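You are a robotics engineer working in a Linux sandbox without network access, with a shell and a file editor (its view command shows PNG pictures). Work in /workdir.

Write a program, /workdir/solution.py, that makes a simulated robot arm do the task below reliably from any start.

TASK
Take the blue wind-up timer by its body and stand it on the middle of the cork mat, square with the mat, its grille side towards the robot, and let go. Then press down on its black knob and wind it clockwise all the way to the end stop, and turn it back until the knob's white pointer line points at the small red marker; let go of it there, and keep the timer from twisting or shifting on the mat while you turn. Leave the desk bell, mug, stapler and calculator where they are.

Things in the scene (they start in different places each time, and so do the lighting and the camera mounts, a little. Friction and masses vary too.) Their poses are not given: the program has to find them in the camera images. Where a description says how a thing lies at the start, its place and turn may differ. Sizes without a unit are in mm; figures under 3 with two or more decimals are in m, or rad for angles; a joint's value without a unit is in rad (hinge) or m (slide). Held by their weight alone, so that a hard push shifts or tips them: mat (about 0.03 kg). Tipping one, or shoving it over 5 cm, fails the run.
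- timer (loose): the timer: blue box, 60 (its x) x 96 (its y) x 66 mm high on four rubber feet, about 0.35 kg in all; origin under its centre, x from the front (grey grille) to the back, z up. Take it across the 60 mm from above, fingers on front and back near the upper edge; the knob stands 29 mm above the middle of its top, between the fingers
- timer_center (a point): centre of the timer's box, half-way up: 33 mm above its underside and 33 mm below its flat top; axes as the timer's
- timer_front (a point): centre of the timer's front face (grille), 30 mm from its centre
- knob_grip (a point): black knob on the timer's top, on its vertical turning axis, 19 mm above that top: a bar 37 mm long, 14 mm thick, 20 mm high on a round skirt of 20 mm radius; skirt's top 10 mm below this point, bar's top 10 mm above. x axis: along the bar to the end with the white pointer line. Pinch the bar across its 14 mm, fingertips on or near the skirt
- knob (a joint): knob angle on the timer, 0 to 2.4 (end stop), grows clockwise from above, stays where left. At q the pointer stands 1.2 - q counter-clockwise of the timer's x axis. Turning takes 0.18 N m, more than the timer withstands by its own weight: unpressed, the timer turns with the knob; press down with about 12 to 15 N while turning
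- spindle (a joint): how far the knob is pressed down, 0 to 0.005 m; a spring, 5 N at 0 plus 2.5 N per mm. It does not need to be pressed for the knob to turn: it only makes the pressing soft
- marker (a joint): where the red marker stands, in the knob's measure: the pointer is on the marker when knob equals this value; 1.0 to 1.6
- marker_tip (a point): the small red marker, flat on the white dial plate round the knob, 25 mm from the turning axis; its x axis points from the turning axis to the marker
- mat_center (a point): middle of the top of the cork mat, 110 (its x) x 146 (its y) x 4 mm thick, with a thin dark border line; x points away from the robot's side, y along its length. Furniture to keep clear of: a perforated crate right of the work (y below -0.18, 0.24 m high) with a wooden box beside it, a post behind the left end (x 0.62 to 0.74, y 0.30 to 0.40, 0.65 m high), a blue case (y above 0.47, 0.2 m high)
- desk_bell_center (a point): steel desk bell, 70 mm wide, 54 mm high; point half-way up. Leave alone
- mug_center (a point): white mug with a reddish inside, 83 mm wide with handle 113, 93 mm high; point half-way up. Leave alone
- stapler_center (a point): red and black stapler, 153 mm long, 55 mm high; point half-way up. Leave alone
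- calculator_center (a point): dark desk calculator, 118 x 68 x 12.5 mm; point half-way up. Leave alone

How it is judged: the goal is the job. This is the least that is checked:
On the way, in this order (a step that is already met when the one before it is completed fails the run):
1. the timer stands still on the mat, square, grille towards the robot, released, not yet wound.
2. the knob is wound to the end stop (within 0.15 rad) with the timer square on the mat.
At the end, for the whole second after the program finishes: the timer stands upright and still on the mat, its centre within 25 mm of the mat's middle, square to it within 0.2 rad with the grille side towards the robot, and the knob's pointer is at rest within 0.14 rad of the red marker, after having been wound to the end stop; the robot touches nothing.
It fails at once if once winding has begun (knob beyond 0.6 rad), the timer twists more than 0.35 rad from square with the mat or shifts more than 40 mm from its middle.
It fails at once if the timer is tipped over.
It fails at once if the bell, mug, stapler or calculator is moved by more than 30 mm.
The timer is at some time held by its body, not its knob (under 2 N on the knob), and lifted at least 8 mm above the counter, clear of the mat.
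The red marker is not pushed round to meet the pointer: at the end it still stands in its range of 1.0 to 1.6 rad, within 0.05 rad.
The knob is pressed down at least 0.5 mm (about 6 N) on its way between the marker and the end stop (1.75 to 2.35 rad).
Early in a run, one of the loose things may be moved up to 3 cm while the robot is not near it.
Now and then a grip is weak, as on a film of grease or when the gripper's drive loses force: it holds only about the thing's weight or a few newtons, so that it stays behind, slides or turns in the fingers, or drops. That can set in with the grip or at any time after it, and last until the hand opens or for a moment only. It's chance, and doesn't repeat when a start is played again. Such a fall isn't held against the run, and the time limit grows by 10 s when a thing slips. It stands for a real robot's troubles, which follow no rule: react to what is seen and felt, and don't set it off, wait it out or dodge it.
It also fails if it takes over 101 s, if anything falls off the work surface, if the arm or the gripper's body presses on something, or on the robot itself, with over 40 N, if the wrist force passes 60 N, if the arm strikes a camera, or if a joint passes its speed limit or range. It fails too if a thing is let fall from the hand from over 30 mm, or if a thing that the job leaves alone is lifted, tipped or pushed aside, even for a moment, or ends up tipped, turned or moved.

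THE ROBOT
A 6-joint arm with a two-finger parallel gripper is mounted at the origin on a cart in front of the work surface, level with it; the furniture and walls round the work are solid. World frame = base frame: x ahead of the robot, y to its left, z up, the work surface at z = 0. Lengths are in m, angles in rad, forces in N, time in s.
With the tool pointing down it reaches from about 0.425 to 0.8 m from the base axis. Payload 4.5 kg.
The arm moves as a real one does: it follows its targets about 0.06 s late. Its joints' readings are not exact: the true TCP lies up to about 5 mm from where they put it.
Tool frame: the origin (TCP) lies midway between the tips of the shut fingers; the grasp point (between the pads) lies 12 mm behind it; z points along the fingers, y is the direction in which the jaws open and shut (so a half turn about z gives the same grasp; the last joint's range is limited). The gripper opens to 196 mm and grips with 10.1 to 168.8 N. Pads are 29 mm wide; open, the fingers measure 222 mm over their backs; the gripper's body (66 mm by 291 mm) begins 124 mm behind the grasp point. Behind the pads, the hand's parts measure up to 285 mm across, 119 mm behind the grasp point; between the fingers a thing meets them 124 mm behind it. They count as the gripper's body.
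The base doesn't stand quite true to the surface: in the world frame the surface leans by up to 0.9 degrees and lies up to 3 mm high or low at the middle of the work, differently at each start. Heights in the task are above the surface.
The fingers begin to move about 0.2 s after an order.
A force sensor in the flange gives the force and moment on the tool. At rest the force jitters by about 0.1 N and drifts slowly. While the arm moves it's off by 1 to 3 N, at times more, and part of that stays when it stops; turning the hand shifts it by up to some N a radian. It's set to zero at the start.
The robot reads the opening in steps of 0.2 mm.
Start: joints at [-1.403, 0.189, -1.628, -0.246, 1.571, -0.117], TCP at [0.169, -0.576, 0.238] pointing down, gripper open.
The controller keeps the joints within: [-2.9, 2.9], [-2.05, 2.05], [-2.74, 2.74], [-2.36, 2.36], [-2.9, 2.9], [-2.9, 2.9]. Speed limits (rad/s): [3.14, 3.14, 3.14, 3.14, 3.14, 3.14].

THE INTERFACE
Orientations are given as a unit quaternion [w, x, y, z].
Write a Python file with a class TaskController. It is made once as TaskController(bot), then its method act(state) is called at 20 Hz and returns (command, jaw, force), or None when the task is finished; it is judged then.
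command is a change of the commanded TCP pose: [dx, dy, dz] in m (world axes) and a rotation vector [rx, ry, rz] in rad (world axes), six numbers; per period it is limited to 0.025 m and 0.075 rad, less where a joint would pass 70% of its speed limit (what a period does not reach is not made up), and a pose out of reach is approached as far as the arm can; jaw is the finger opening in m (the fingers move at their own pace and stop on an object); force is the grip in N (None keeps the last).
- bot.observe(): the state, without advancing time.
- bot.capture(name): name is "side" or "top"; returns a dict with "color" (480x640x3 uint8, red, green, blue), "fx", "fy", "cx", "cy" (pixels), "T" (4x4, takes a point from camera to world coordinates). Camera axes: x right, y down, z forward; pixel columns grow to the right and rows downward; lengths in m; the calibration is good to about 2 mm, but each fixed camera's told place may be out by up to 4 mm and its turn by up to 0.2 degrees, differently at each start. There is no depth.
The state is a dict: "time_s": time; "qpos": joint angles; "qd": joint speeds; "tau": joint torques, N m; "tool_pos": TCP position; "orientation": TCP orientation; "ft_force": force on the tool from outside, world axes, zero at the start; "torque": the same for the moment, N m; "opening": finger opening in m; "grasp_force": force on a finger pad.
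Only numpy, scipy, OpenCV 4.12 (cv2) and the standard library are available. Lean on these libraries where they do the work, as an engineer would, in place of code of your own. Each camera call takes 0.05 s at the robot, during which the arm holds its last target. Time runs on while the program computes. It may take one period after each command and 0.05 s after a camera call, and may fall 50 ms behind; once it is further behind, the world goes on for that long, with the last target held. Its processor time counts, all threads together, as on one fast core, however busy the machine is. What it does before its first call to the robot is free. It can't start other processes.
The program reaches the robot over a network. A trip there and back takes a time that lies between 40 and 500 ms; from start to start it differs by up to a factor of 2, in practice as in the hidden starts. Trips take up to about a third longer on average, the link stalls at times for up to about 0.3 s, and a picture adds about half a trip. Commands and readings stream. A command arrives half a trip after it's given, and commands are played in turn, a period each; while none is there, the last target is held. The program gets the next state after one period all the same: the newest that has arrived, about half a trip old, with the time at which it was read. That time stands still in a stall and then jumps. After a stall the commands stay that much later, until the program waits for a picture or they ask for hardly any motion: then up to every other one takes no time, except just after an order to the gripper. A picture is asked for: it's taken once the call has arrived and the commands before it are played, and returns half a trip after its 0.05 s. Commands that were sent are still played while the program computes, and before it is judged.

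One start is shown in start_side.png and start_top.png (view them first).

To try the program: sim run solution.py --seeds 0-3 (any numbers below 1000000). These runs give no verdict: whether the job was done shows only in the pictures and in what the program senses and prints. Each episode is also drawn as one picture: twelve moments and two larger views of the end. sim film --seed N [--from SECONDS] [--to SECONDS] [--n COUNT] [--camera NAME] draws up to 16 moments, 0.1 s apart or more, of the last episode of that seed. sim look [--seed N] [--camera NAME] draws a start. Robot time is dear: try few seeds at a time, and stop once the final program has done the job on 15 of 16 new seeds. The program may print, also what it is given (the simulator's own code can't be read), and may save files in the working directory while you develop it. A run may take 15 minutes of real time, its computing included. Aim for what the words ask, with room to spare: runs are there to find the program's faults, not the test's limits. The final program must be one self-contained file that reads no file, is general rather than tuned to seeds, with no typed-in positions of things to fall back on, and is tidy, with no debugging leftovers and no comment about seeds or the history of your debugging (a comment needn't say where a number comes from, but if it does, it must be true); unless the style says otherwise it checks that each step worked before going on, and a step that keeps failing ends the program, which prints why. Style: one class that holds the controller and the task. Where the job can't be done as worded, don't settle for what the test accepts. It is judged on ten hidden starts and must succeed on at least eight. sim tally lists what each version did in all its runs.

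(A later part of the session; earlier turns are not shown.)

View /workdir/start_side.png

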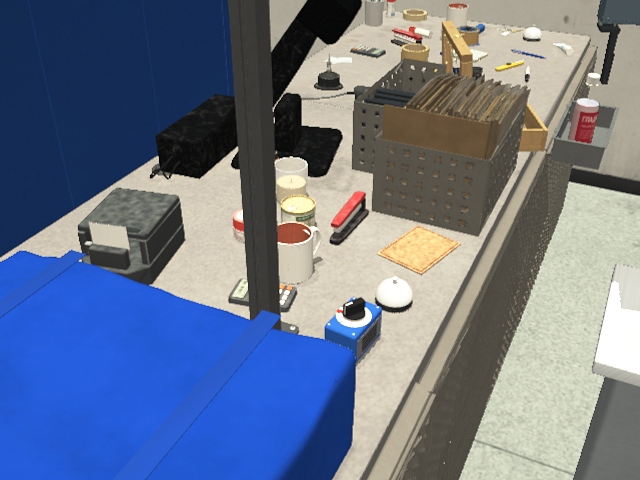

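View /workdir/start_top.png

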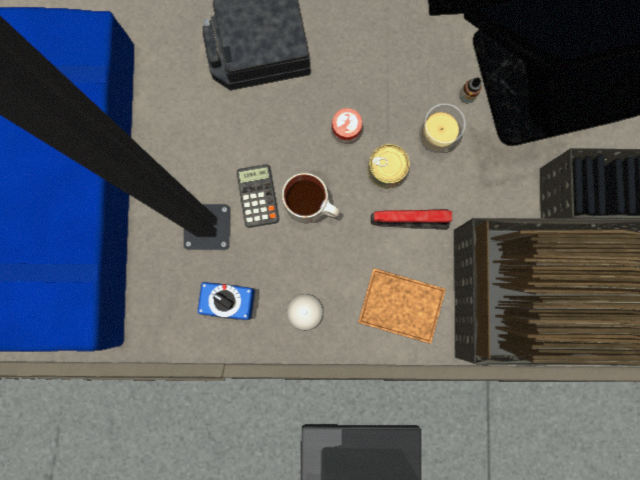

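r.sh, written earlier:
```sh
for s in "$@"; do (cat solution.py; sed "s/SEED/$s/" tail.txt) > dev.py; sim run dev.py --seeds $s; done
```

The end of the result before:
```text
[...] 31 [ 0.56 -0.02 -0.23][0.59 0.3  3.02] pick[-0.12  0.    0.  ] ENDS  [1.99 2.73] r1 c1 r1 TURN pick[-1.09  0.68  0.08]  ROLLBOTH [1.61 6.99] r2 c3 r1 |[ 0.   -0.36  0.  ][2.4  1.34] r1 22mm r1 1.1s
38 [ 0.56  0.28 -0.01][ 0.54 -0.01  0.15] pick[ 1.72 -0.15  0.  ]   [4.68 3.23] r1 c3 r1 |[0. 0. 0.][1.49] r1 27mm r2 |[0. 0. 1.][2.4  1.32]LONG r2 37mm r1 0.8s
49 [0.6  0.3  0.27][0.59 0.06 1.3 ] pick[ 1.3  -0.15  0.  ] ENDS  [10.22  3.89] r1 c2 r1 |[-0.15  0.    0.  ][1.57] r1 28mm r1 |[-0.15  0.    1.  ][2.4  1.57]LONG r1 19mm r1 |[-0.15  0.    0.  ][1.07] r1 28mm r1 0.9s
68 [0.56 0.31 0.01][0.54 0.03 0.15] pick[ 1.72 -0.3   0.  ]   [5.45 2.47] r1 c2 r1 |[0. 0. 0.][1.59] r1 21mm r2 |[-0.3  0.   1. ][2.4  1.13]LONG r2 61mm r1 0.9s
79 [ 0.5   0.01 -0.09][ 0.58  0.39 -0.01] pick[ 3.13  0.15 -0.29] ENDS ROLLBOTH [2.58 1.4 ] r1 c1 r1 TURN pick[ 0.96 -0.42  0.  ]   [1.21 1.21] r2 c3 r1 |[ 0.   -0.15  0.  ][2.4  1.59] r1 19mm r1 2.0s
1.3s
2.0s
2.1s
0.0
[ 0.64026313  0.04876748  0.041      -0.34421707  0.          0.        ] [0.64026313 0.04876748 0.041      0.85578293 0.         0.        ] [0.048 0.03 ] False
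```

```bash
cd /workdir && wc -l solution.py && cat solution.py | sed -n 1,520p
```

```bash
cd /workdir && sed -n 521,1100p solution.py; cat r.sh tail.txt ed.py pt.py
```

```text
974 solution.py
"""Stand the wind-up timer on the cork mat, wind it to the stop and set it to the red marker.

The program looks, does the next thing that is missing, and looks again. Everything is measured
with the top camera, the hand included, so that the camera's and the arm's errors mostly cancel.

A hand pose is [x, y, z, yaw, pitch, roll] of the TCP. With all angles zero the fingers point down
and the jaws open along y. Pitch leans the hand about the jaw axis and roll leans it towards one
finger; both serve to keep the long gripper body clear of the furniture.
A spot is [x, y, yaw] of a thing on the counter.
"""
from itertools import product
from types import SimpleNamespace

import cv2
import numpy as np
from scipy import ndimage
from scipy.optimize import minimize
from scipy.sparse.csgraph import dijkstra
from scipy.spatial.distance import cdist
from scipy.spatial.transform import Rotation


class TaskController:
    PERIOD = 0.05
    TRIES = 4
    CORNERS = np.array([(-1, -1), (-1, 1), (1, -1), (1, 1)])

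    # Things (m, rad); heights on the timer are above its underside.
    TIMER_HALF = np.array([0.030, 0.048])
    SCREWS = CORNERS * [0.023, 0.041]
    TIMER_TOP, SKIRT_TOP, BAR_TOP = 0.066, 0.075, 0.095
    BAR_WIDTH, BAR_LENGTH = 0.014, 0.037
    KNOB_ZERO, KNOB_STOP = 1.2, 2.4
    MAT_HALF = np.array([0.055, 0.073])
    MAT_TOP = 0.004
    MUG_RADIUS, MUG_HANDLE_REACH = 0.042, 0.072

    # Fixed furniture: lower and upper corners.
    FURNITURE = np.array([
        [[0.652, 0.329, 0.0], [0.700, 0.376, 1.500]],    # post
        [[0.667, 0.370, 0.0], [0.700, 1.000, 1.500]],    # solid panel left of it, unseen by the cameras
        [[0.420, -0.600, 0.0], [0.675, -0.128, 0.180]],  # crate
        [[0.435, -0.600, 0.0], [0.660, -0.136, 0.250]],  # cardboard standing in the crate
        [[0.440, 0.495, 0.0], [1.050, 1.000, 0.195]],    # blue case
    ])
    LEAST_GAP, GOOD_GAP = 0.009, 0.020

    # Robot (m); distances on the hand are behind the TCP.
    SHOULDER_HEIGHT, UPPER_ARM, FOREARM, WRIST_LINK = 0.2644, 0.3739, 0.3106, 0.2245
    SIDE_OFFSET, HAND_LENGTH, SENSOR_BACK = 0.0701, 0.3176, 0.28
    JOINT_ROOM = np.array([2.8, 1.95, 2.6, 2.2, 2.8, 2.83])
    BODY_HALF = np.array([0.033, 0.1455])
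    BODY_FRONT, BODY_BACK = 0.136, 0.263
    PLATE_HALF = np.array([0.0308, 0.1374])  # white plate on the back of the gripper's body
    PAD_HALF, FINGER_THICKNESS = 0.0145, 0.013

    # Handling (m, N).
    TRAVEL_HEIGHT = 0.14
    LOOKOUT = np.array([0.38, 0.15, 0.22, 0, 0, 0])  # hand pose that hides none of the work
    GRASP_DEPTH, FINGER_ROOM, KNOB_ROOM = 0.025, 0.0065, 0.008
    PAST_STOP = 0.06  # how far the hand may turn beyond where the end stop is expected, rad
    BODY_GRIP, KNOB_GRIP, LIGHT_GRIP = 35.0, 25.0, 12.0
    PRESS = 15.0
    GIVE = 1900.0  # stiffness of the spindle's spring and the arm in series, N/m
    PITCHES = (0.0, 0.15, -0.15, 0.3, -0.3, 0.42, -0.42, 0.52, -0.52, 0.6, -0.6, 0.68, -0.68)
    ROLLS = (0.0, 0.08, -0.08, 0.15, -0.15, 0.22, -0.22, 0.29, -0.29, 0.36, -0.36)

    # The counter as a map of 2 mm cells, rows along x and columns along y.
    CELL = 0.002
    MAP = np.stack(np.mgrid[0.37:0.86:CELL, -0.15:0.51:CELL], axis=-1)

    def __init__(self, bot):
        self.bot = bot
        self.state = None
        self.pose = None             # commanded hand pose, in the camera's measure
        self.offset = np.zeros(3)    # where the camera sees the hand, less where the arm reports it
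        self.jaw, self.grip = 0.07, self.BODY_GRIP
        self.timer = self.mat = None
        self.views = {}              # the pictures in which the timer was last measured
        self.gap_to_things = self.gap_to_mug = None
        self.unloaded = 0.0          # vertical force reading before the last guarded descent
        self.pressed_height = None   # commanded height at which the knob was pressed as it should be
        self.markers = []            # the marker's angle at each inspection
        self.wound = False
        self.bar_heading = None      # the direction in which a sound pinch left the knob's bar
        self.body_points = self.model_body()
        self.script = self.run()

    def act(self, state):
        self.state = state
        try:
            return next(self.script), self.jaw, self.grip
        except StopIteration:
            self.say("done")
        except RuntimeError as reason:
            self.say(f"giving up: {reason}")
        return None

    def say(self, text):
        print(f"{self.state['time_s']:5.1f} s  {text}")

    # ------------------------------------------------------------------ the task

    def run(self):
        yield from self.leave_home()
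        self.survey()
        transfers = strokes = 0
        while True:
            if not self.on_mat():
                transfers += 1
                if transfers > self.TRIES + 1:
                    raise RuntimeError("the timer could not be stood square on the mat")
                yield from self.transfer()
            elif not (self.wound and self.on_marker()):
                strokes += 1
                if strokes > self.TRIES + 3:
                    raise RuntimeError("the knob could not be wound and set to the marker")
                yield from self.stroke()
            else:
                return
            yield from self.inspect()

    def on_mat(self):
        """Whether the timer is centred and square; once it is being wound, small drift may stay."""
        shift, twist = (0.015, 0.12) if self.timer.knob > 0.6 else (0.010, 0.06)
        error = self.timer.spot - self.mat
        return np.linalg.norm(error[:2]) < shift and abs(self.wrap(error[2])) < twist

    def on_marker(self):
        """Whether the pointer is on the marker's middle; with no time for another stroke, on the marker."""
        return abs(self.timer.knob - self.timer.marker) < (0.05 if self.state["time_s"] < 82 else 0.09)

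    def leave_home(self):
        """Swing over the crate to the counter's edge, where the arm hides nothing."""
        heading = self.measured_rotation().apply([1, 0, 0])
        self.pose = np.r_[self.state["tool_pos"], np.arctan2(heading[1], heading[0]), 0, 0]
        yield from self.move([0.33, -0.36, 0.36, -0.7, 0, 0])
        yield from self.move(self.LOOKOUT)
        yield from self.settle()

    def survey(self):
        """Find the mat, the timer and what else stands on the counter."""
        for _ in range(self.TRIES):
            view = self.look()
            self.update_mat(view)
            self.timer = None if self.mat is None else self.find_timer(view)
            if self.timer is not None:
                self.map_things(view)
                return
        raise RuntimeError("the mat is not in sight" if self.mat is None
                           else "no upright timer is in sight")

    def inspect(self):
        """Step aside just far enough to see the timer, and measure it and the mat afresh."""
        yield from self.travel(self.viewpoint())
        yield from self.settle()
        view = self.look()
        self.update_mat(view)
        self.timer = self.find_timer(view)
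        if self.timer is None or not self.in_sight(self.pose[None])[0]:
            yield from self.travel(self.LOOKOUT)
            yield from self.settle()
            self.survey()
        if self.bar_heading is not None:
            # Pointer and marker are only a few pixels long, so readings that agree are averaged.
            knob = self.timer.spot[2] + self.KNOB_ZERO - self.bar_heading
            if abs(knob - self.timer.knob) < 0.1:
                self.timer.knob = (knob + self.timer.knob) / 2
        self.markers = [m for m in self.markers if abs(m - self.timer.marker) < 0.06] + [self.timer.marker]
        self.timer.marker = np.mean(self.markers)
        self.wound |= self.on_mat() and self.timer.knob > self.KNOB_STOP - 0.03
        error = self.timer.spot - self.mat
        self.say(f"timer {1000 * np.linalg.norm(error[:2]):.1f} mm and {self.wrap(error[2]):+.3f} rad "
                 f"from the mat's middle, knob {self.timer.knob:.2f}, marker {self.timer.marker:.2f}")

    def transfer(self):
        """Take the timer by its body and stand it on the mat."""
        grasp = self.plan_grasp()
        self.jaw, self.bar_heading = grasp.opening, None
        view = yield from self.aim_above(grasp.pick, grasp.pick[2] + 0.07)
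        if self.timer_moved(view) or self.timer_moved(self.capture("side")):
            self.say("the timer has been moved")
        else:
            if (yield from self.take(grasp)) and self.track_mat(grasp, self.capture("top")):
                yield from self.carry(grasp)
                yield from self.set_down(grasp)
            yield from self.set_jaw(grasp.opening, self.BODY_GRIP)
            self.timer.spot[:2] = self.pose[:2]
            self.timer.spot[2] += self.pose[3] - grasp.pick[3]
        yield from self.move(self.at_height(self.pose, max(self.pose[2], self.TRAVEL_HEIGHT)))

    def take(self, grasp):
        """Straddle the timer's body and grip it."""
        yield from self.move(self.at_height(grasp.pick, grasp.pick[2] + 0.043), speed=0.12)
        if (yield from self.lower(grasp.pick[2], limit=5.0, lead=0.006)):
            self.say("a finger met something beside the timer")
            return False
        for force in (self.LIGHT_GRIP, self.BODY_GRIP):
            yield from self.set_jaw(2 * grasp.half[1] - 0.012, force)
        if not self.holding_firmly(grasp):
            self.say("the grip on the timer is not sound")
        return self.holding_firmly(grasp)

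    def holding(self, grasp):
        return self.state["opening"] > 2 * grasp.half[1] - 0.008

    def holding_firmly(self, grasp):
        return (self.holding(grasp) and self.state["opening"] < grasp.opening - self.FINGER_ROOM
                and self.state["grasp_force"] > 0.7 * self.BODY_GRIP)

    def track_mat(self, grasp, view):
        """Send the grasp's way after the mat if that has moved; False if the grasp no longer suits."""
        self.update_mat(view)
        if not grasp.to_mat or np.linalg.norm(self.mat[:2] - grasp.goal[:2]) < 0.005:
            return True
        self.say("the mat has been moved")
        for other in self.list_grasps(self.timer.spot, self.mat, room=0.0):
            if np.allclose(other.pick[3:], grasp.pick[3:]) and other.cost < grasp.cost + 1:
                way = self.plan_carry(other, self.pose)
                if way is not None:
                    grasp.goal, grasp.way = self.mat, way
                    return True
        return False

    def carry(self, grasp):
        """Bring the timer over its goal; if the grip weakens, only as far as the first free place."""
        def free_below():
            below = self.landing(grasp)[None]
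            at_start = np.linalg.norm(self.pose[:2] - grasp.pick[:2]) < 0.005
            empty = self.look_up(self.gap_to_things, self.footprints(below, grasp.half)).min() > 0.04
            return at_start or empty and self.clearance(below, grasp.opening)[0] > self.LEAST_GAP

        def proceed():
            return self.holding_firmly(grasp) or self.holding(grasp) and not free_below()

        while grasp.way:
            if not (yield from self.move(grasp.way.pop(0), speed=0.25, proceed=proceed)):
                self.say("the timer is slipping")
                return
            if not grasp.way:
                self.track_mat(grasp, (yield from self.aim()))

    def landing(self, grasp):
        """The pose straight below the hand at which the held timer would stand."""
        return self.at_height(self.pose, self.body_pose(self.pose, grasp.half, *self.pose[3:])[2])

    def set_down(self, grasp):
        """Lower the timer until the surface takes its weight."""
        height = self.landing(grasp)[2]
        above = self.at_height(self.pose, min(self.pose[2], height + 0.022))
        if not (yield from self.move(above, speed=0.2, proceed=lambda: self.holding(grasp))):
            self.say("the timer has left the fingers")
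            return
        self.grip = self.LIGHT_GRIP  # lets the timer slide rather than jam when it lands
        if not (yield from self.lower(height - 0.012, limit=4.0, lead=0.002)):
            self.say("the timer was not felt to touch down")

    def stroke(self):
        """Pinch the knob, press it and turn it as far as one grasp allows."""
        lean, goals = self.plan_stroke()
        start = self.knob_pose(self.timer.knob, *lean)
        self.jaw, self.bar_heading = self.knob_opening(lean[2]), None
        yield from self.aim_above(start, start[2] + 0.032)
        if (yield from self.press_knob(start, lean)):
            for goal in goals:
                if not (yield from self.turn_knob(goal, lean)):
                    break
            else:
                self.bar_heading = self.timer.spot[2] + self.KNOB_ZERO - min(goal, self.KNOB_STOP)
        # Ease the press and open only a little: fingertips sliding on the skirt would drag the timer.
        yield from self.move(self.at_height(self.pose, self.pose[2] + 0.005))
        yield from self.set_jaw(max(self.state["opening"], self.pinch_width(*lean[1:])) + 0.004, self.KNOB_GRIP)
        yield from self.move(self.at_height(self.pose, self.TRAVEL_HEIGHT), speed=0.15)

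    def press_knob(self, start, lean):
        """Stand the fingertips on the skirt, load the spindle's spring and pinch the bar.

        Beyond the bar's ends there is no skirt to stand on, so there the pinch carries the press.
        """
        _, roll, on_ends = lean
        width = self.pinch_width(roll, on_ends)
        if (yield from self.lower(start[2] + (0.007 if on_ends else 0.011), limit=4.0, lead=0.006)):
            self.say("a finger landed on the knob's bar")
            return False
        if on_ends:
            yield from self.set_jaw(0.0, self.BODY_GRIP)
        else:
            self.jaw, self.grip = width + 0.003, self.KNOB_GRIP
        if not (yield from self.lower(start[2] - 0.014, limit=5.0, lead=0.0035)):
            self.say("the knob's spring was not felt")
            return False
        # A rolled hand closes no further than the slanted bar, or it would rock the timer.
        pinch = width - 0.001 if roll else 0.0
        for _ in range(self.TRIES + 1):
            lack = self.PRESS - ((yield from self.weigh()) - self.unloaded)
            if abs(lack) < 1.0 and self.jaw == pinch:
                break
            yield from self.move(self.at_height(self.pose, self.pose[2] - np.clip(lack, -4, 9) / self.GIVE))
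            if self.jaw != pinch:
                yield from self.set_jaw(pinch, self.KNOB_GRIP)
        else:
            self.say("the pressing force did not settle")
            return False
        if abs(self.state["opening"] - width) > 0.003:
            self.say("the knob's bar is not flat between the fingers")
            return False
        self.pressed_height = self.pose[2]
        return True

    def keep_pressed(self, pose):
        """The pose at a height that holds the press; the spring does most of it, as the sensor drifts."""
        excess = self.state["ft_force"][2] - self.unloaded - self.PRESS
        step = np.clip(0.1 * (excess - np.clip(excess, -1.0, 2.0)) / self.GIVE, -0.0002, 0.0002)
        height = np.clip(self.pose[2] + step, self.pressed_height - 0.0015, self.pressed_height + 0.002)
        return self.at_height(pose, height)

    def turn_knob(self, goal, lean):
        """Turn the pressed knob to the goal; False if that needs checking with the camera.

        The last bit before the end stop goes slowly and by feel.
        """
        def pinched():
            return (abs(self.state["opening"] - width) < 0.002
                    and self.state["ft_force"][2] - self.unloaded > 0.45 * self.PRESS)

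        def pose_at(knob):
            return self.at_height(self.knob_pose(knob, *lean), self.pose[2])

        def knob_now():
            return self.timer.spot[2] + self.KNOB_ZERO - self.pose[3]

        pitch, roll, on_ends = lean
        width = self.state["opening"]
        # The bar trails the hand by the play of a slanted pinch, and the mat gives a little.
        play = 0.12 * abs(roll)
        end = goal + play * np.sign(goal - knob_now()) + 0.015 * (goal - knob_now())
        if self.work_clearance([pose_at(end)], width)[0] < self.GOOD_GAP:
            end = goal
        end = min(end, self.KNOB_STOP - 0.035)
        arc = [pose_at(knob) for knob in np.linspace(knob_now(), end, 20)]
        rate = 0.45 if on_ends else 1.0  # slow where a slip would take the press away
        turned = yield from self.follow(arc, turn_rate=rate, proceed=pinched, adjust=self.keep_pressed)
        running = yield from self.average(self.knob_torque)
        if not (turned and pinched()):
            self.say("the knob slipped in the fingers")
            return False
        if goal < self.KNOB_STOP:
            return True
        rise, clear_rise = 0.0, 0.05 + 0.08 * np.hypot(pitch, roll)
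        while pinched() and knob_now() < self.KNOB_STOP + (self.PAST_STOP if rise < clear_rise else 0.005):
            yield self.step_to(self.keep_pressed(pose_at(knob_now() + 0.003)))
            rise = (rise + self.knob_torque() - running) / 2
        felt = max(rise, (yield from self.average(self.knob_torque)) - running) >= clear_rise
        self.say(f"end stop {'felt' if felt else 'not felt'} with the hand at {knob_now():.2f}")
        if felt:
            self.timer.spot[2] -= max(knob_now() - play - self.KNOB_STOP, 0)  # the timer turned the rest
        # On so short a turn the timer can't have twisted far enough to take the stop out of reach.
        seen_near_stop = self.timer.knob > self.KNOB_STOP - 0.2
        self.wound = pinched() and (felt or seen_near_stop)
        return self.wound

    # ------------------------------------------------------------------ motion

    def measured_rotation(self):
        return Rotation.from_quat(np.roll(self.state["orientation"], -1))

    def lag(self):
        """How far the measured TCP is behind the commanded one."""
        return self.pose[:3] - self.offset - self.state["tool_pos"]

    def step_to(self, pose):
        turn = self.rotation(pose) * self.rotation(self.pose).inv()
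        command = np.r_[pose[:3] - self.pose[:3], turn.as_rotvec()]
        self.pose = np.array(pose, float)
        return command

    def pause(self, seconds):
        until = self.state["time_s"] + seconds
        while self.state["time_s"] < until:
            yield np.zeros(6)

    def settle(self):
        """Wait until the commands have been played and the arm is at rest."""
        yield from self.pause(0.2)
        for _ in range(30):
            turn = (self.rotation(self.pose) * self.measured_rotation().inv()).magnitude()
            if (np.abs(self.state["qd"]).max() < 0.012 and turn < 0.015
                    and np.linalg.norm(self.lag()) < 0.007):
                return
            yield np.zeros(6)

    def average(self, reading):
        """Mean of a reading with the arm at rest."""
        yield from self.settle()
        values = [reading()]
        for _ in range(3):
            yield np.zeros(6)
            values.append(reading())
        return np.mean(values)

    def weigh(self):
        return (yield from self.average(lambda: self.state["ft_force"][2]))

    def knob_torque(self):
        """Moment on the tool about the vertical through the TCP."""
        lever = self.measured_rotation().apply([0, 0, self.SENSOR_BACK])
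        return (self.state["torque"] - np.cross(lever, self.state["ft_force"]))[2]

    def set_jaw(self, opening, force):
        """Order the fingers and wait until they have stopped."""
        self.jaw, self.grip = opening, force
        yield from self.pause(0.45)
        for _ in range(15):
            before = self.state["opening"]
            yield from self.pause(0.1)
            if abs(self.state["opening"] - before) < 0.0004:
                return

    def follow(self, poses, speed=0.4, turn_rate=1.3, proceed=lambda: True, adjust=lambda pose: pose):
        """Ease through evenly spaced poses within the arm's limits; False if told not to proceed."""
        poses = np.asarray(poses, float)
        spans = len(poses) - 1
        steps = np.diff(poses, axis=0) * spans
        length = np.linalg.norm(steps[:, :3], axis=1).max()
        turn = np.linalg.norm(steps[:, 3:], axis=1).max()
        swing = np.abs(np.diff(self.arm_shape(poses)[0], axis=0)).max() * spans
        duration = max(np.pi / 2 * max(length / speed, turn / turn_rate, swing / 1.7),
                       np.sqrt(3 * length), np.sqrt(swing), 0.1)
        count = int(np.ceil(duration / self.PERIOD))
        recent = self.state["ft_force"]
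        for phase in np.linspace(0, np.pi, count + 1)[1:]:
            if not proceed():
                return False
            recent = 0.9 * recent + 0.1 * self.state["ft_force"]
            if np.linalg.norm(self.state["ft_force"] - recent) > 25:
                raise RuntimeError("the hand ran into something")
            index = spans * (1 - np.cos(phase)) / 2
            pose = np.array([np.interp(index, range(spans + 1), values) for values in poses.T])
            yield self.step_to(adjust(pose))
        return True

    def move(self, goal, **options):
        return (yield from self.follow(np.linspace(self.pose, goal, 12), **options))

    def travel(self, goal):
        way = self.route(self.pose, goal, self.jaw)
        if way is None:
            raise RuntimeError("the hand has no way round the furniture")
        for pose in way[1:]:
            yield from self.move(pose)

    def lower(self, floor, limit, lead):
        """Go down to the floor height; True if the force rose by the limit first.

        The command all but stops once it is `lead` below the measured height, which limits the
        overshoot whatever the network's delay.
        """
        self.unloaded = yield from self.weigh()
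        rest = self.lag()[2]
        while self.pose[2] > floor:
            if self.state["ft_force"][2] - self.unloaded > limit:
                yield self.step_to(self.at_height(self.pose, self.pose[2] + 0.9 * (rest - self.lag()[2])))
                return True
            step = np.clip(lead - (rest - self.lag()[2]), 0.00005, lead / 4)
            yield self.step_to(self.at_height(self.pose, max(self.pose[2] - step, floor)))
        return (yield from self.weigh()) - self.unloaded > limit

    def aim_above(self, goal, height):
        yield from self.travel(self.at_height(goal, self.TRAVEL_HEIGHT))
        yield from self.move(self.at_height(goal, height))
        return (yield from self.aim())

    def aim(self):
        """Measure where the hand really is and move it to where it should be; returns the picture."""
        goal = self.pose.copy()
        yield from self.settle()
        view = self.capture("top")
        offset = self.find_hand(view)
        if offset is not None:
            self.offset = offset
        self.pose[:2] -= self.lag()[:2]
        yield from self.move(goal)
        return view

    # ------------------------------------------------------------------ geometry

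    @staticmethod
    def wrap(angle):
        return (angle + np.pi) % (2 * np.pi) - np.pi

    @staticmethod
    def at_height(pose, z):
        return np.r_[pose[:2], z, pose[3:]]

    @staticmethod
    def rotation(pose):
        angles = np.asarray(pose)[..., [3, 5, 4]]
        return Rotation.from_euler("ZXY", angles) * Rotation.from_rotvec([np.pi, 0, 0])

    @staticmethod
    def put(points, spot):
        """Points given in a spot's own axes, in the world."""
        c, s = np.cos(spot[2]), np.sin(spot[2])
        return np.asarray(points) @ [[c, s], [-s, c]] + spot[:2]

    @staticmethod
    def outline(half, spacing, grow=0.0, extent=1.0):
        """Points along the sides of a centred rectangle, the sides pushed outwards by `grow`."""
        along_x, along_y = (extent * np.linspace(-h, h, int(2 * h / spacing) + 2) for h in half)
        return np.array([(x, side * (half[1] + grow)) for side in (-1, 1) for x in along_x]
                        + [(side * (half[0] + grow), y) for side in (-1, 1) for y in along_y])

    def model_body(self):
        """Points on the edges of the gripper's body, in the tool frame."""
        rim, corners = self.outline(self.BODY_HALF, 0.015), self.CORNERS * self.BODY_HALF
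        layers = zip([rim] + [corners] * 7 + [rim], np.linspace(self.BODY_FRONT, self.BODY_BACK, 9))
        return np.array([(x, y, -back) for points, back in layers for x, y in points])

    def arm_shape(self, poses):
        """Joint angles for hand poses, and points on the axes of the wrist and forearm."""
```

```text
        rotation = self.rotation(poses)
        along = rotation.apply([0, 0, 1])
        wrist = poses[:, :3] - self.HAND_LENGTH * along
        radius = np.hypot(wrist[:, 0], wrist[:, 1])
        q1 = np.arctan2(wrist[:, 1], wrist[:, 0]) - np.arcsin(self.SIDE_OFFSET / radius)
        base = Rotation.from_euler("z", q1[:, None])
        dip, twist, spin = (base.inv() * rotation * Rotation.from_rotvec([np.pi, 0, 0])).as_euler("YXZ").T
        out = np.sqrt(radius ** 2 - self.SIDE_OFFSET ** 2) - self.WRIST_LINK * np.cos(dip)
        up = wrist[:, 2] - self.SHOULDER_HEIGHT + self.WRIST_LINK * np.sin(dip)
        a, b = self.UPPER_ARM, self.FOREARM
        bend = np.arccos(np.clip((out ** 2 + up ** 2 - a * a - b * b) / (2 * a * b), -1, 1))
        q2 = np.arctan2(out, up) - np.arctan2(b * np.sin(bend), a + b * np.cos(bend))
        q6 = q1 - poses[:, 3] + self.wrap(poses[:, 3] - q1 - spin)
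        joints = np.c_[q1, q2, -bend, dip + np.pi / 2 - q2 - bend, twist + np.pi / 2, q6]
        side = np.full_like(out, self.SIDE_OFFSET)
        knuckle = base.apply(np.c_[out, side, up + self.SHOULDER_HEIGHT])
        elbow = base.apply(np.c_[a * np.sin(q2), side, a * np.cos(q2) + self.SHOULDER_HEIGHT])
        axes = np.concatenate([np.linspace(wrist + 0.05 * along, wrist - 0.04 * along, 3),
                               np.linspace(wrist, knuckle, 7), np.linspace(knuckle, elbow, 6)])
        return joints, axes.swapaxes(0, 1)

    def hand_shape(self, poses, opening):
        """World points on the edges of the gripper's body and then of its fingers, one row per pose."""
        corners = self.CORNERS * [self.PAD_HALF, opening / 2 + self.FINGER_THICKNESS]
        fingers = [(x, y, -back) for x, y in corners for back in np.linspace(0, self.BODY_FRONT, 6)]
        points = np.vstack([self.body_points, fingers])
        return points @ self.rotation(poses).as_matrix().swapaxes(1, 2) + poses[:, None, :3]

    def gap_to_furniture(self, points):
        """Least distance to the furniture of each row of points."""
        outside = (points - np.clip(points, *box) for box in self.FURNITURE)
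        return np.sqrt(np.min([np.einsum("ijk,ijk->ij", d, d).min(axis=1) for d in outside], axis=0))

    def reachable(self, joints):
        return (np.abs(joints) < self.JOINT_ROOM).all(axis=1) & (joints[:, 2] < -0.3)

    def clearance(self, poses, opening):
        """Gap between robot and furniture for each pose; zero where the arm can't take the pose."""
        poses = np.asarray(poses, float)
        joints, axes = self.arm_shape(poses)
        gap = np.minimum(self.gap_to_furniture(self.hand_shape(poses, opening)),
                         self.gap_to_furniture(axes) - 0.04)
        return gap * self.reachable(joints)

    def work_clearance(self, poses, opening):
        """Clearance of poses that the hand must also be able to leave straight upwards."""
        above = np.array(poses)
        above[:, 2] = self.TRAVEL_HEIGHT
        return self.clearance(poses, opening) * self.reachable(self.arm_shape(above)[0])

    def in_sight(self, poses, spare=0.0):
        """For each pose, whether the robot leaves the top camera a view of the timer."""
        def gap(points):
            scale = (eye[2] - self.TIMER_TOP) / (eye[2] - points[..., 2:])
            cast = eye[:2] + (points[..., :2] - eye[:2]) * scale
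            local = np.abs(self.put(cast - spot[:2], [0, 0, -spot[2]]))
            return np.linalg.norm(np.maximum(local - self.TIMER_HALF, 0), axis=2).min(axis=1)

        eye, spot = self.views["top"]["T"][:3, 3], self.timer.spot
        return ((gap(self.hand_shape(poses, self.jaw)) > 0.005 + spare)
                & (gap(self.arm_shape(poses)[1]) > 0.06 + spare))

    def footprints(self, poses, half):
        """Outline on the counter of a rectangle centred in the hand, one row per pose."""
        rim = self.outline(half, 0.02)
        return np.array([self.put(rim, pose[[0, 1, 3]]) for pose in poses])

    def floor_under(self, point):
        """Height of what a thing at this point stands on."""
        local = self.put(point[:2] - self.mat[:2], [0, 0, -self.mat[2]])
        return self.MAT_TOP * (np.abs(local) < self.MAT_HALF).all()

    def body_width(self, half, roll):
        """Opening at which the fingers meet the timer, given its half sizes along the hand's x and y."""
        return 2 * half[1] * np.cos(roll) + self.GRASP_DEPTH * np.sin(abs(roll))

    def body_pose(self, centre, half, yaw, pitch, roll):
        """Grasp of the upright timer, with the contacts above its centre of mass.

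        A rolled hand holds it between the lowest edge or corner of one finger and the other's pad.
        """
        reach = self.body_width(half, roll) / 2
        along = -0.012 * (np.sign(pitch) if roll else np.sin(pitch))
        aside = np.sign(roll) * (reach * np.cos(roll) - half[1])
        height = self.floor_under(centre) + self.TIMER_TOP - self.GRASP_DEPTH + reach * np.sin(abs(roll))
        return np.r_[self.put([along, aside], [*centre[:2], yaw]), height, yaw, pitch, roll]

    def pinch_width(self, roll, on_ends):
        """Opening at which the fingers meet the bar."""
        if on_ends:
            return self.BAR_LENGTH
        slant = np.sin(abs(roll))
        height = self.BAR_TOP - self.SKIRT_TOP - self.FINGER_THICKNESS * slant
        return self.BAR_WIDTH * np.cos(roll) + height * slant

    def knob_opening(self, on_ends):
        """Opening that passes over the bar."""
        return self.pinch_width(0.0, on_ends) + 2 * self.KNOB_ROOM

    def knob_pose(self, knob, pitch, roll, on_ends):
        """Pinch of the bar's sides or ends at a knob angle, with the fingertips at the skirt's level."""
        x, y, yaw = self.timer.spot + [0, 0, self.KNOB_ZERO - knob]
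        skirt, dip = self.MAT_TOP + self.SKIRT_TOP, self.PAD_HALF * np.sin(abs(pitch))
        if on_ends:
            return np.array([x, y, skirt + dip / 2, yaw + np.pi / 2, pitch, roll])
        half = self.pinch_width(roll, on_ends) / 2
        aside = np.sign(roll) * (half * np.cos(roll) - self.BAR_WIDTH / 2)
        height = skirt + dip + (half + self.FINGER_THICKNESS) * np.sin(abs(roll))
        return np.array([x - aside * np.sin(yaw), y + aside * np.cos(yaw), height, yaw, pitch, roll])

    # ------------------------------------------------------------------ planning

    def grasp_cost(self, pitch, roll, gap):
        """Prefer an upright hand, pitch to roll, and room to spare."""
        tight = np.maximum(self.GOOD_GAP - gap, 0) / (self.GOOD_GAP - self.LEAST_GAP)
        return np.where(gap < self.LEAST_GAP, np.inf, 1 + 2 * pitch ** 2 + 6 * abs(roll) + 2 * tight ** 2)

    def list_grasps(self, start, goal, room):
        """Grasps that suit both spots with one lean, which keeps the timer upright; best first.

        The fingers go on front and back; on the two ends only where something is in the way.
        They keep `room` from the other things.
        """
        def options(spot):
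            yaw = self.wrap(spot[2] + side)
            poses = np.array([self.body_pose(spot, half, y, *lean) for lean in leans
                              for y in (yaw, yaw - np.copysign(2 * np.pi, yaw))])
            gaps = self.work_clearance(poses, 2 * (half[1] + self.FINGER_ROOM))
            return poses.reshape(-1, 2, 6), gaps.reshape(-1, 2)

        leans = [(pitch, roll) for pitch, roll in product(self.PITCHES, self.ROLLS) if abs(roll) < 0.3]
        grasps = []
        for side, on_ends in ((np.pi / 2, False), (-np.pi / 2, False), (0, True), (np.pi, True)):
            half = self.TIMER_HALF if on_ends else self.TIMER_HALF[::-1]
            (picks, pick_gaps), (places, place_gaps) = options(start), options(goal)
            gaps = np.minimum(pick_gaps[:, :, None], place_gaps[:, None, :])
            backs = half[1] + self.FINGER_ROOM + self.FINGER_THICKNESS
            tips = self.footprints(picks[:, 0], [self.PAD_HALF, backs])
            gaps[self.look_up(self.gap_to_things, tips).min(axis=1) < room] = 0
            for k, i, j in np.argwhere(gaps >= self.LEAST_GAP):
                (pitch, roll), pick, place = leans[k], picks[k, i], places[k, j]
                turn = abs(pick[3] - place[3]) + 0.7 * abs(place[3] - self.KNOB_ZERO)
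                cost = (self.grasp_cost(pitch, roll, gaps[k, i, j]) + 0.1 * turn
                        + 2.5 * on_ends + 2.5 * bool(pitch and roll))
                grasps.append(SimpleNamespace(cost=cost, half=half, pick=pick, place=place, goal=goal,
                                              opening=self.body_width(half, roll) + 2 * self.FINGER_ROOM))
        return sorted(grasps, key=lambda grasp: grasp.cost)

    def stopovers(self):
        """Spots where the timer can be put down for a new grasp: in the open, or turned where it is."""
        rim = self.outline(self.TIMER_HALF, 0.01)
        spots = [np.array([x, y, self.mat[2]])
                 for y, x in product((0.14, 0.1, 0.18, 0.06, 0.22), (0.55, 0.49, 0.61))]
        free = [spot for spot in spots if self.look_up(self.gap_to_things, self.put(rim, spot)).min() > 0.04
                and not any(self.floor_under(point) for point in self.put(rim, spot))]
        turned = [self.timer.spot + [0, 0, turn] for turn in (0.6, -0.6, 1.2, -1.2)]
        return free[:2] + [spot for spot in turned
                           if self.look_up(self.gap_to_things, self.put(rim, spot)).min() > 0.012]

    def plan_grasp(self):
        """The best grasp with a way to the mat; failing that, to a stopover from which there is one."""
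        for room, goal in product((0.006, 0.001), [self.mat] + self.stopovers()):
            to_mat = goal is self.mat
            if not (to_mat or self.list_grasps(goal, self.mat, room)):
                continue
            for grasp in self.list_grasps(self.timer.spot, goal, room)[:8]:
                above = self.at_height(grasp.pick, self.TRAVEL_HEIGHT)
                if self.route(self.pose, above, grasp.opening) is not None:
                    grasp.way, grasp.to_mat = self.plan_carry(grasp, grasp.pick), to_mat
                    if grasp.way is not None:
                        return grasp
        raise RuntimeError("the hand has no room to bring the timer to the mat")

    def plan_stroke(self):
        """Split the turning that is left into the cheapest grasps; the first one's lean and goals.

        A lean is (pitch, roll, on_ends). The bar is pinched by its ends only where the furniture
        leaves no good pinch across it.
        """
        ends = [self.timer.knob] + [self.KNOB_STOP + self.PAST_STOP] * (not self.wound) + [self.timer.marker]
        knobs = np.concatenate([ends[:1]] + [np.linspace(a, b, int(abs(b - a) / 0.1) + 2)[1:]
                                             for a, b in zip(ends, ends[1:])])
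        leans = np.array([*product(self.PITCHES, self.ROLLS, [False])]
                         + [(pitch, 0, True) for pitch in self.PITCHES if abs(pitch) < 0.5])
        pitch, roll, on_ends = leans.T
        gaps = np.array([self.work_clearance([self.knob_pose(knob, *lean) for knob in knobs],
                                             self.knob_opening(lean[2])) for lean in leans])
        awkward = 2.6 * on_ends + 8 * np.abs(pitch * roll)
        costs = np.full((len(knobs), len(knobs), len(leans)), np.inf)
        for i, knob in enumerate(knobs[:-1]):
            least = np.minimum.accumulate(gaps[:, i:], axis=1)[:, 1:]
            near_stop = 1.65 < knob < self.KNOB_STOP  # the knob should stay pressed here
            costs[i, i + 1:] = self.grasp_cost(pitch, roll, least.T) + awkward + 2 * near_stop
        total, following = dijkstra(costs.min(axis=2).T, indices=len(knobs) - 1, return_predecessors=True)
        if not np.isfinite(total[0]):
            raise RuntimeError("the furniture leaves the hand no room to turn the knob")
        last = following[0]
        passes_stop = not self.wound and knobs.argmax() < last
        return leans[costs[0, last].argmin()], [self.KNOB_STOP] * int(passes_stop) + [knobs[last]]

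    def plan_carry(self, grasp, start):
        """Poses that take the timer to the mat above bell and stapler, and above the mug if near it."""
        level = grasp.pick[2]
        way = self.route(self.at_height(start, level + 0.08), self.at_height(grasp.place, level + 0.08),
                         2 * grasp.half[1], grasp.half)
        if way is None:
            return None
        poses = np.linspace(way[:-1], way[1:], 25).reshape(-1, 6)
        if self.look_up(self.gap_to_mug, self.footprints(poses, grasp.half)).min() < 0.035:
            way[:, 2] = level + 0.12
        return list(way)

    def route(self, start, goal, opening, load=None):
        """Shortest chain of straight moves round the furniture, or None; moves are checked once chosen.

        With a load (its half sizes), passing over other things counts as a detour, in case it drops.
        """
        loaded = load is not None
        turns = {tuple(start[3:]), tuple(goal[3:])}
        if not loaded:
            turns |= {(start[3], 0, 0), (goal[3], 0, 0)}
        places = [start[:2], goal[:2], (0.475, start[1]), (0.475, goal[1]),
                  *product((0.465, 0.53, 0.62), (0.06, 0.14, 0.22, 0.3))]
        nodes = np.array([start, goal] + [(*xy, goal[2], *turn) for xy in places for turn in turns])
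        lengths = np.hypot(cdist(nodes[:, :3], nodes[:, :3]), 0.25 * cdist(nodes[:, 3:], nodes[:, 3:]))
        costs = lengths + 0.08
        cramped = self.clearance(nodes, opening) < self.GOOD_GAP
        cramped[:2] = False
        costs[cramped] = costs[:, cramped] = np.inf
        checked = set()
        while True:
            total, following = dijkstra(costs.T, indices=1, return_predecessors=True)
            if not np.isfinite(total[0]):
                return None
            chain = [0]
            while chain[-1] != 1:
                chain.append(following[chain[-1]])
            unchecked = set(zip(chain, chain[1:])) - checked
            if not unchecked:
                return nodes[chain]
            checked |= unchecked
            for a, b in unchecked:
                poses = np.linspace(nodes[a], nodes[b], int(lengths[a, b] / 0.015) + 2)
                gaps = self.clearance(poses, opening)
                if loaded:
                    prints = self.footprints(poses, load)
                    gaps = np.minimum(gaps, self.gap_to_furniture(np.insert(prints, 2, 0, axis=2)) + 0.01)
                    over = self.look_up(self.gap_to_things, prints).min(axis=1) < 0.008
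                    costs[a, b] += 3 * lengths[a, b] * over.mean()
                needed = min(gaps[0], np.clip(gaps[-1], self.LEAST_GAP, self.GOOD_GAP))
                if gaps.min() < max(needed - 0.002, 0.003):
                    costs[a, b] = np.inf

    def viewpoint(self):
        """The handiest pose that doesn't hide the timer."""
        turns = self.pose[3:], self.pose[3:] * [1, 0, 0], np.zeros(3)
        around = product(np.arange(0.05, 0.21, 0.025), np.arange(12) * np.pi / 6, turns)
< truncated lines 258-259 >
...                         for distance, bearing, turn in around])
        usable = (self.in_sight(poses, spare=0.012) & (self.clearance(poses, self.jaw) > self.GOOD_GAP)
                  & (poses[:, 0] > self.LOOKOUT[0]))
        poses = np.vstack([poses[usable], self.LOOKOUT])
        costs = (np.linalg.norm((poses - self.pose) * [1, 1, 1, 0.25, 0.25, 0.25], axis=1)
                 + 0.5 * np.abs(poses[:, 1] - self.LOOKOUT[1]))
        ways = (self.route(self.pose, pose, self.jaw) for pose in poses[costs.argsort()[:self.TRIES]])
        return next((way[-1] for way in ways if way is not None), self.LOOKOUT)

    # ------------------------------------------------------------------ vision

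    def capture(self, name):
        view = self.bot.capture(name)
        self.state = self.bot.observe()
        return dict(view, color=np.float32(view["color"]), name=name,
                    pose=self.pose.copy(), opening=self.state["opening"])

    def look(self):
        """Take and keep a picture with each camera; returns the top one."""
        self.views = {name: self.capture(name) for name in ("side", "top")}
        return self.views["top"]

    @staticmethod
    def project(view, points):
        """Pixel columns and rows of world points."""
        local = (points - view["T"][:3, 3]) @ view["T"][:3, :3]
        return local[..., :2] / local[..., 2:] * [view["fx"], view["fy"]] + [view["cx"], view["cy"]]

    def sample(self, view, image, points, z=None):
        """Values of a one-channel image at world points, or at xy points of height z."""
        if z is not None:
            points = np.insert(points, 2, z, axis=-1)
        pixels = np.moveaxis(self.project(view, points), -1, 0)[::-1]
        return ndimage.map_coordinates(image, pixels, order=1, mode="nearest")

    def look_up(self, grid, points):
        cells = np.moveaxis((points - self.MAP[0, 0]) / self.CELL, -1, 0)
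        return ndimage.map_coordinates(grid, cells, order=1, mode="nearest")

    @staticmethod
    def climb(score, start, steps):
        """The nearest maximum of a score, searched with the given first steps."""
        simplex = np.vstack([start, start + np.diag(steps)])
        options = {"initial_simplex": simplex, "xatol": 1e-4, "fatol": np.inf, "maxfev": 120}
        return minimize(lambda x: -score(x), start, method="Nelder-Mead", options=options).x

    @staticmethod
    def circle(radius, angles=np.arange(36) * np.pi / 18):
        return np.multiply.outer(radius, np.stack([np.cos(angles), np.sin(angles)], axis=-1))

    def find_mat(self, view):
        """The mat's spot, from the edges of its orange; None if too little of them shows."""
        def edges(spot, band):
            inside, outside = self.sample(view, cork, self.put(band, spot), self.MAT_TOP)
            return inside - outside

        red, green, blue = cv2.split(view["color"])
        warmth = (red - blue) / (red + blue + 20)
        counter = np.median(self.sample(view, warmth, self.MAP, 0.0))
        cork = np.clip((warmth - counter - 0.04) / 0.12, 0, 1) * (green > 0.5 * red) * (red > 60)
        flat = self.sample(view, cork, self.MAP, self.MAT_TOP)
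        cells = np.stack(np.mgrid[-50:51, -50:51], axis=-1) * self.CELL
        guesses = []
        for yaw in np.arange(-0.6, 0.61, 0.15):
            beyond = (np.abs(self.put(cells, [0, 0, -yaw])) - self.MAT_HALF).max(axis=-1)
            kernel = np.select([beyond < -0.02, beyond < 0, beyond < 0.01], [0.2, 1, -1])
            match = cv2.filter2D(flat, -1, kernel, borderType=cv2.BORDER_CONSTANT)
            guesses.append((match.max(), *self.MAP.reshape(-1, 2)[match.argmax()], yaw))
        spot = np.array(max(guesses)[1:])
        for reach in (0.004, 0.0015):
            band = np.array([self.outline(self.MAT_HALF, 0.003, grow, 0.92) for grow in (-reach, reach)])
            spot = self.climb(lambda s: edges(s, band).mean(), spot, [reach, reach, 10 * reach])
        band = np.array([self.outline(self.MAT_HALF, 0.003, grow, 0.92) for grow in (-0.003, 0.003)])
        return spot if np.mean(edges(spot, band) > 0.4) > 0.58 else None

    def update_mat(self, view):
        mat = self.find_mat(view)
        if mat is not None:
            self.mat = mat

    @staticmethod
    def blueness(view):
        """1 on the timer's blue, lit or shaded, and 0 on anything grey, black or warm."""
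        red, _, blue = cv2.split(cv2.blur(view["color"], (3, 3)))
        return np.clip(((blue - red) / (blue + red + 60) - 0.12) / 0.18, 0, 1)

    def robot_mask(self, view):
        """Generous mask of the pixels that hand and wrist cover."""
        mask = np.zeros(view["color"].shape[:2], np.uint8)
        pose = view["pose"][None]
        hand = np.int32(self.project(view, self.hand_shape(pose, view["opening"])[0]))
        for part in np.split(hand, [len(self.body_points)]):
            cv2.fillConvexPoly(mask, cv2.convexHull(part), 1)
        cv2.polylines(mask, np.int32(self.project(view, self.arm_shape(pose)[1])), False, 1, 60)
        return cv2.dilate(mask, np.ones((11, 11))) > 0

    def timer_moved(self, view):
        """Whether blue has come or gone round the timer since it was measured, the robot apart."""
        before = self.views[view["name"]]
        change = self.blueness(view) - self.blueness(before)
        changed = (change > 0.8) & ~self.robot_mask(before) | (change < -0.8) & ~self.robot_mask(view)
        pixels = np.argwhere(ndimage.binary_opening(changed, np.ones((2, 2))))[:, ::-1]
        centre = self.project(view, np.r_[self.timer.spot[:2], self.TIMER_TOP / 2])
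        return np.sum(np.linalg.norm(pixels - centre, axis=1) < 55) > 12

    def find_timer(self, view):
        """The timer's spot and its knob and marker angles; None unless its whole top shows."""
        def ring(spot):
            inner, outer = self.sample(view, white, self.put(dial_edge, spot), top)
            return np.mean(inner - outer)

        def screws(spot):
            values = self.sample(view, white, self.put(screw_points, spot), top)
            return values[:, 0].mean(axis=1) - values[:, 1].mean(axis=1)

        red, green, blue = cv2.split(view["color"])
        white = np.log(red + 20)  # dial, marker and screws are bright in red; body and knob are not

        # Roughly: a bright ring round a dark disc, with blue outside it.
        radius = np.hypot(*np.mgrid[-25:26, -25:26]) * self.CELL
        disc, dial, around = (np.float32((radius >= a) & (radius < b))
                              for a, b in ((0, 0.017), (0.022, 0.029), (0.032, 0.046)))
        flat_white = self.sample(view, white, self.MAP, self.TIMER_TOP)
        flat_body = self.sample(view, self.blueness(view), self.MAP, self.TIMER_TOP)
        match = (cv2.filter2D(flat_white, -1, dial / dial.sum() - disc / disc.sum())
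                 * cv2.filter2D(flat_body, -1, around / around.sum()))
        match[self.MAP[..., 1] > 0.47] = 0  # the blue case
        centre = self.MAP.reshape(-1, 2)[match.argmax()]
        floor = self.floor_under(centre)
        top = floor + self.TIMER_TOP

        # Exactly: the dial's rim and the four screws. The marker tells back from front.
        redness = np.maximum((red - np.maximum(green, blue)) / (red + 20) - 0.15, 0)
        angles = np.arange(-np.pi, np.pi, 0.02)
        track = self.circle(np.linspace(0.023, 0.028, 4), angles)
        back = angles[self.sample(view, redness, centre + track, top).mean(axis=0).argmax()]
        dial_edge = self.circle(np.array([0.0285, 0.0315]), np.r_[0.8:2.35:0.1, -2.34:-0.79:0.1])
        screw_points = self.SCREWS[:, None, None] + self.circle(np.array([0.001, 0.0045]))[:, ::3]
        spot = max((np.r_[centre, back + turn] for turn in np.arange(-0.5, 0.7, 0.04)),
                   key=lambda s: screws(s).mean())
        spot = self.climb(lambda s: screws(s).mean() + 0.5 * ring(s), spot, [0.001, 0.001, 0.02])
        spot[2] = self.wrap(spot[2])
        knobs = np.arange(-0.3, 2.7, 0.01)
        track = self.circle(np.linspace(0.023, 0.028, 4), self.KNOB_ZERO - knobs)
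        marker = self.sample(view, redness, self.put(track, spot), top + 0.001).mean(axis=0)

        # The pointer: a bright line with dark on both sides, on the bar's top.
        line = np.stack(np.meshgrid(np.linspace(0.006, 0.016, 8), [0, -0.004, 0.004]), axis=-1)
        lines = np.array([self.put(line, spot + [0, 0, self.KNOB_ZERO - knob]) for knob in knobs])
        values = self.sample(view, red, lines, floor + self.BAR_TOP)
        pointer = (values[:, 0] - values[:, 1:].max(axis=1)).mean(axis=1)
        if screws(spot).min() < 0.15 or marker.max() < 0.1 or pointer.max() < 20:
            return None
        knob, marker = (np.average(knobs, weights=np.maximum(profile - 0.5 * profile.max(), 0))
                        for profile in (pointer, marker))
        return SimpleNamespace(spot=spot, knob=knob, marker=marker)

    def find_hand(self, view):
        """How far the gripper's white plate is seen from where the arm reports it, or None."""
        def rim(grow):
            points = self.outline(self.PLATE_HALF, 0.003, grow, 0.95)
            points = np.insert(points[np.abs(points[:, 1]) > 0.07], 2, -self.BODY_BACK, axis=1)
            return self.measured_rotation().apply(points) + self.state["tool_pos"]

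        def edges(band, shift):
            inside, outside = self.sample(view, white, band + [*shift, 0])
            return np.maximum(inside - outside, 0)

        grey = np.minimum(view["color"][..., 0], view["color"][..., 2])
        level = np.percentile(self.sample(view, grey, rim(-0.012)), 80)
        white = np.clip((grey / level - 0.68) / 0.24, 0, 1)
        wide, narrow = (np.array([rim(-reach), rim(reach)]) for reach in (0.002, 0.0008))
        shifts = product(np.arange(-0.014, 0.0141, 0.002), repeat=2)
        shift = np.array(max(shifts, key=lambda s: edges(wide, s).mean()))
        shift = self.climb(lambda s: edges(narrow, s).mean() + edges(wide, s).mean(), shift, [0.001, 0.001])
        return np.r_[shift, 0] if np.mean(edges(wide, shift) > 0.5) > 0.25 else None

    def map_things(self, view):
        """Distance maps to everything bright or red but the timer and mat, and to the tall mug."""
        red, green, blue = (self.sample(view, image, self.MAP, 0.04) for image in cv2.split(view["color"]))
        things = (blue > 1.3 * np.median(blue)) | (red > 1.7 * green)
        for spot, half in ((self.timer.spot, self.TIMER_HALF), (self.mat, self.MAT_HALF)):
            things &= (np.abs(self.put(self.MAP - spot[:2], [0, 0, -spot[2]])) > half + 0.008).any(axis=-1)
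        things[self.MAP[..., 0] < 0.43] = False
        self.gap_to_things = ndimage.distance_transform_edt(~ndimage.binary_opening(things), self.CELL)

        red, green = (self.sample(view, image, self.MAP, 0.08) for image in cv2.split(view["color"])[:2])
        inside = (red / np.median(red) > 1.15 * green / np.median(green)) & (green < 0.65 * np.median(green))
        depth = ndimage.distance_transform_edt(ndimage.binary_closing(inside, iterations=2), self.CELL)
        if depth.max() > 0.024:
            centre = self.MAP.reshape(-1, 2)[depth.argmax()]
            distance = np.linalg.norm(self.MAP - centre, axis=-1)
            self.gap_to_things = np.minimum(self.gap_to_things, distance - self.MUG_RADIUS)
            self.gap_to_mug = distance - self.MUG_HANDLE_REACH
        else:
            self.gap_to_mug = np.zeros_like(depth)
for s in "$@"; do (cat solution.py; sed "s/SEED/$s/" tail.txt) > dev.py; sim run dev.py --seeds $s; done

import pickle,inspect,os,time
np.set_printoptions(precision=4,suppress=True,linewidth=200)
_B=TaskController
class TaskController(_B):
    def __init__(s,bot):
        super().__init__(bot); s.L=[]; s.V=[]; s.S=[]
    def act(s,st):
        r=super().act(st)
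        g=s.script;n=[]
        while g is not None and hasattr(g,'gi_code'): n.append(g.gi_code.co_name); g=g.gi_yieldfrom
        s.L.append((st,s.pose.copy(),s.jaw,s.grip,'/'.join(n[1:])))
        if r is None: pickle.dump((s.L,s.V),open('data/run_SEED.pkl','wb')); pickle.dump(s.S,open('data/side_SEED.pkl','wb'))
        return r
    def capture(s,n):
        v=super().capture(n)
        if n=='side': s.S.append(dict(v,color=v['color'].astype('u1'))); return v
        s.V.append((s.state,dict(v,color=v['color'].astype('u1')))); return v
    def find_hand(s,v):
        r=super().find_hand(v); s.say(f'  hand {r} at {s.pose}'); return r
    def find_timer(s,v):
        r=super().find_timer(v); s.say(f'  timer {r and r.spot} {r and round(r.knob,3)}'); return r
    def find_mat(s,v):
        r=super().find_mat(v); s.say(f'  mat {r}'); return r
    def timer_moved(s,v):
        r=super().timer_moved(v); s.say(f'  moved {v["name"]} {getattr(s,"moved",r)}'); return r
import re
s=open('solution.py').read()
def rep(a,b):
    global s
    assert s.count(a)==1,(s.count(a),a)
    s=s.replace(a,b)
def meth(name,new):
    global s
    m=re.search(r'    def %s\(.*?(?=\n    (def |@|# ---)|\Z)'%name,s,re.S); assert m,name
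    s=s[:m.start()]+new.strip('\n')+'\n'+s[m.end():] if new else s[:m.start()]+s[m.end()+1:]
def save(): open('solution.py','w').write(s)
import numpy as np,pickle,time,copy,sys
from multiprocessing import Pool
from solution import TaskController as C
np.set_printoptions(precision=2,suppress=True,linewidth=200)
res=pickle.load(open('data/res.pkl','rb'));V=pickle.load(open('data/c_0.pkl','rb'))
def one(s):
    r=copy.deepcopy(res[s%80]);g=np.random.default_rng(s)
    c=C(None);c.views=V
    c.mat,c.timer,c.gap_to_things,c.gap_to_mug=r;c.pose=c.LOOKOUT.copy();t=time.process_time()
    if s>=80: c.timer.spot+=g.uniform(-1,1,3)*[.02,.02,3.14];c.mat[2]=g.uniform(-.35,.35)
    o=[f'{s} {c.mat}{c.timer.spot}']
    def go(p):
        n=len(c.route(c.pose,p,c.jaw))-1;c.pose=p;o.append(f'r{n}')
    try:
        for _ in range(3):
            G=c.plan_grasp();a,b=G.pick,G.place;c.jaw=G.opening;o.append(f'pick{a[3:]} {"ENDS"*int(G.half[1]>.04)} {"ROLL"*int(a[5]!=0)}{"BOTH"*int(a[5]*a[4]!=0)} {c.clearance([a,b],G.opening)*100}')
            go(c.at_height(a,.14));k=G.way;o.append(f'c{len(k)-1}');far=G.to_mat
            c.timer.spot=G.goal.copy();c.pose=c.at_height(b,.14);go(c.viewpoint())
            if far:break
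            o.append('TURN')
        while not c.wound or abs(c.timer.knob-c.timer.marker)>.01:
            l,g=c.plan_stroke();o.append(f'|{l}{np.array(g)}'+'LONG'*int(l[2]));c.jaw=.034
            go(c.at_height(c.knob_pose(c.timer.knob,*l),.14))
            o.append('%.0fmm'%(1000*c.clearance([c.knob_pose(k,*l) for k in np.linspace(c.timer.knob,g[0],40)],.034).min()))
            c.wound|=max(g)>=2.4;c.timer.knob=min(g[-1],2.4);c.pose=c.at_height(c.knob_pose(c.timer.knob,*l),.14);go(c.viewpoint())
    except (RuntimeError,TypeError) as e:o.append(' FAIL '+str(e))
    return ' '.join(o)+' %.1fs'%(time.process_time()-t)
for l in Pool(4).map(one,range(400)):print(l)
```

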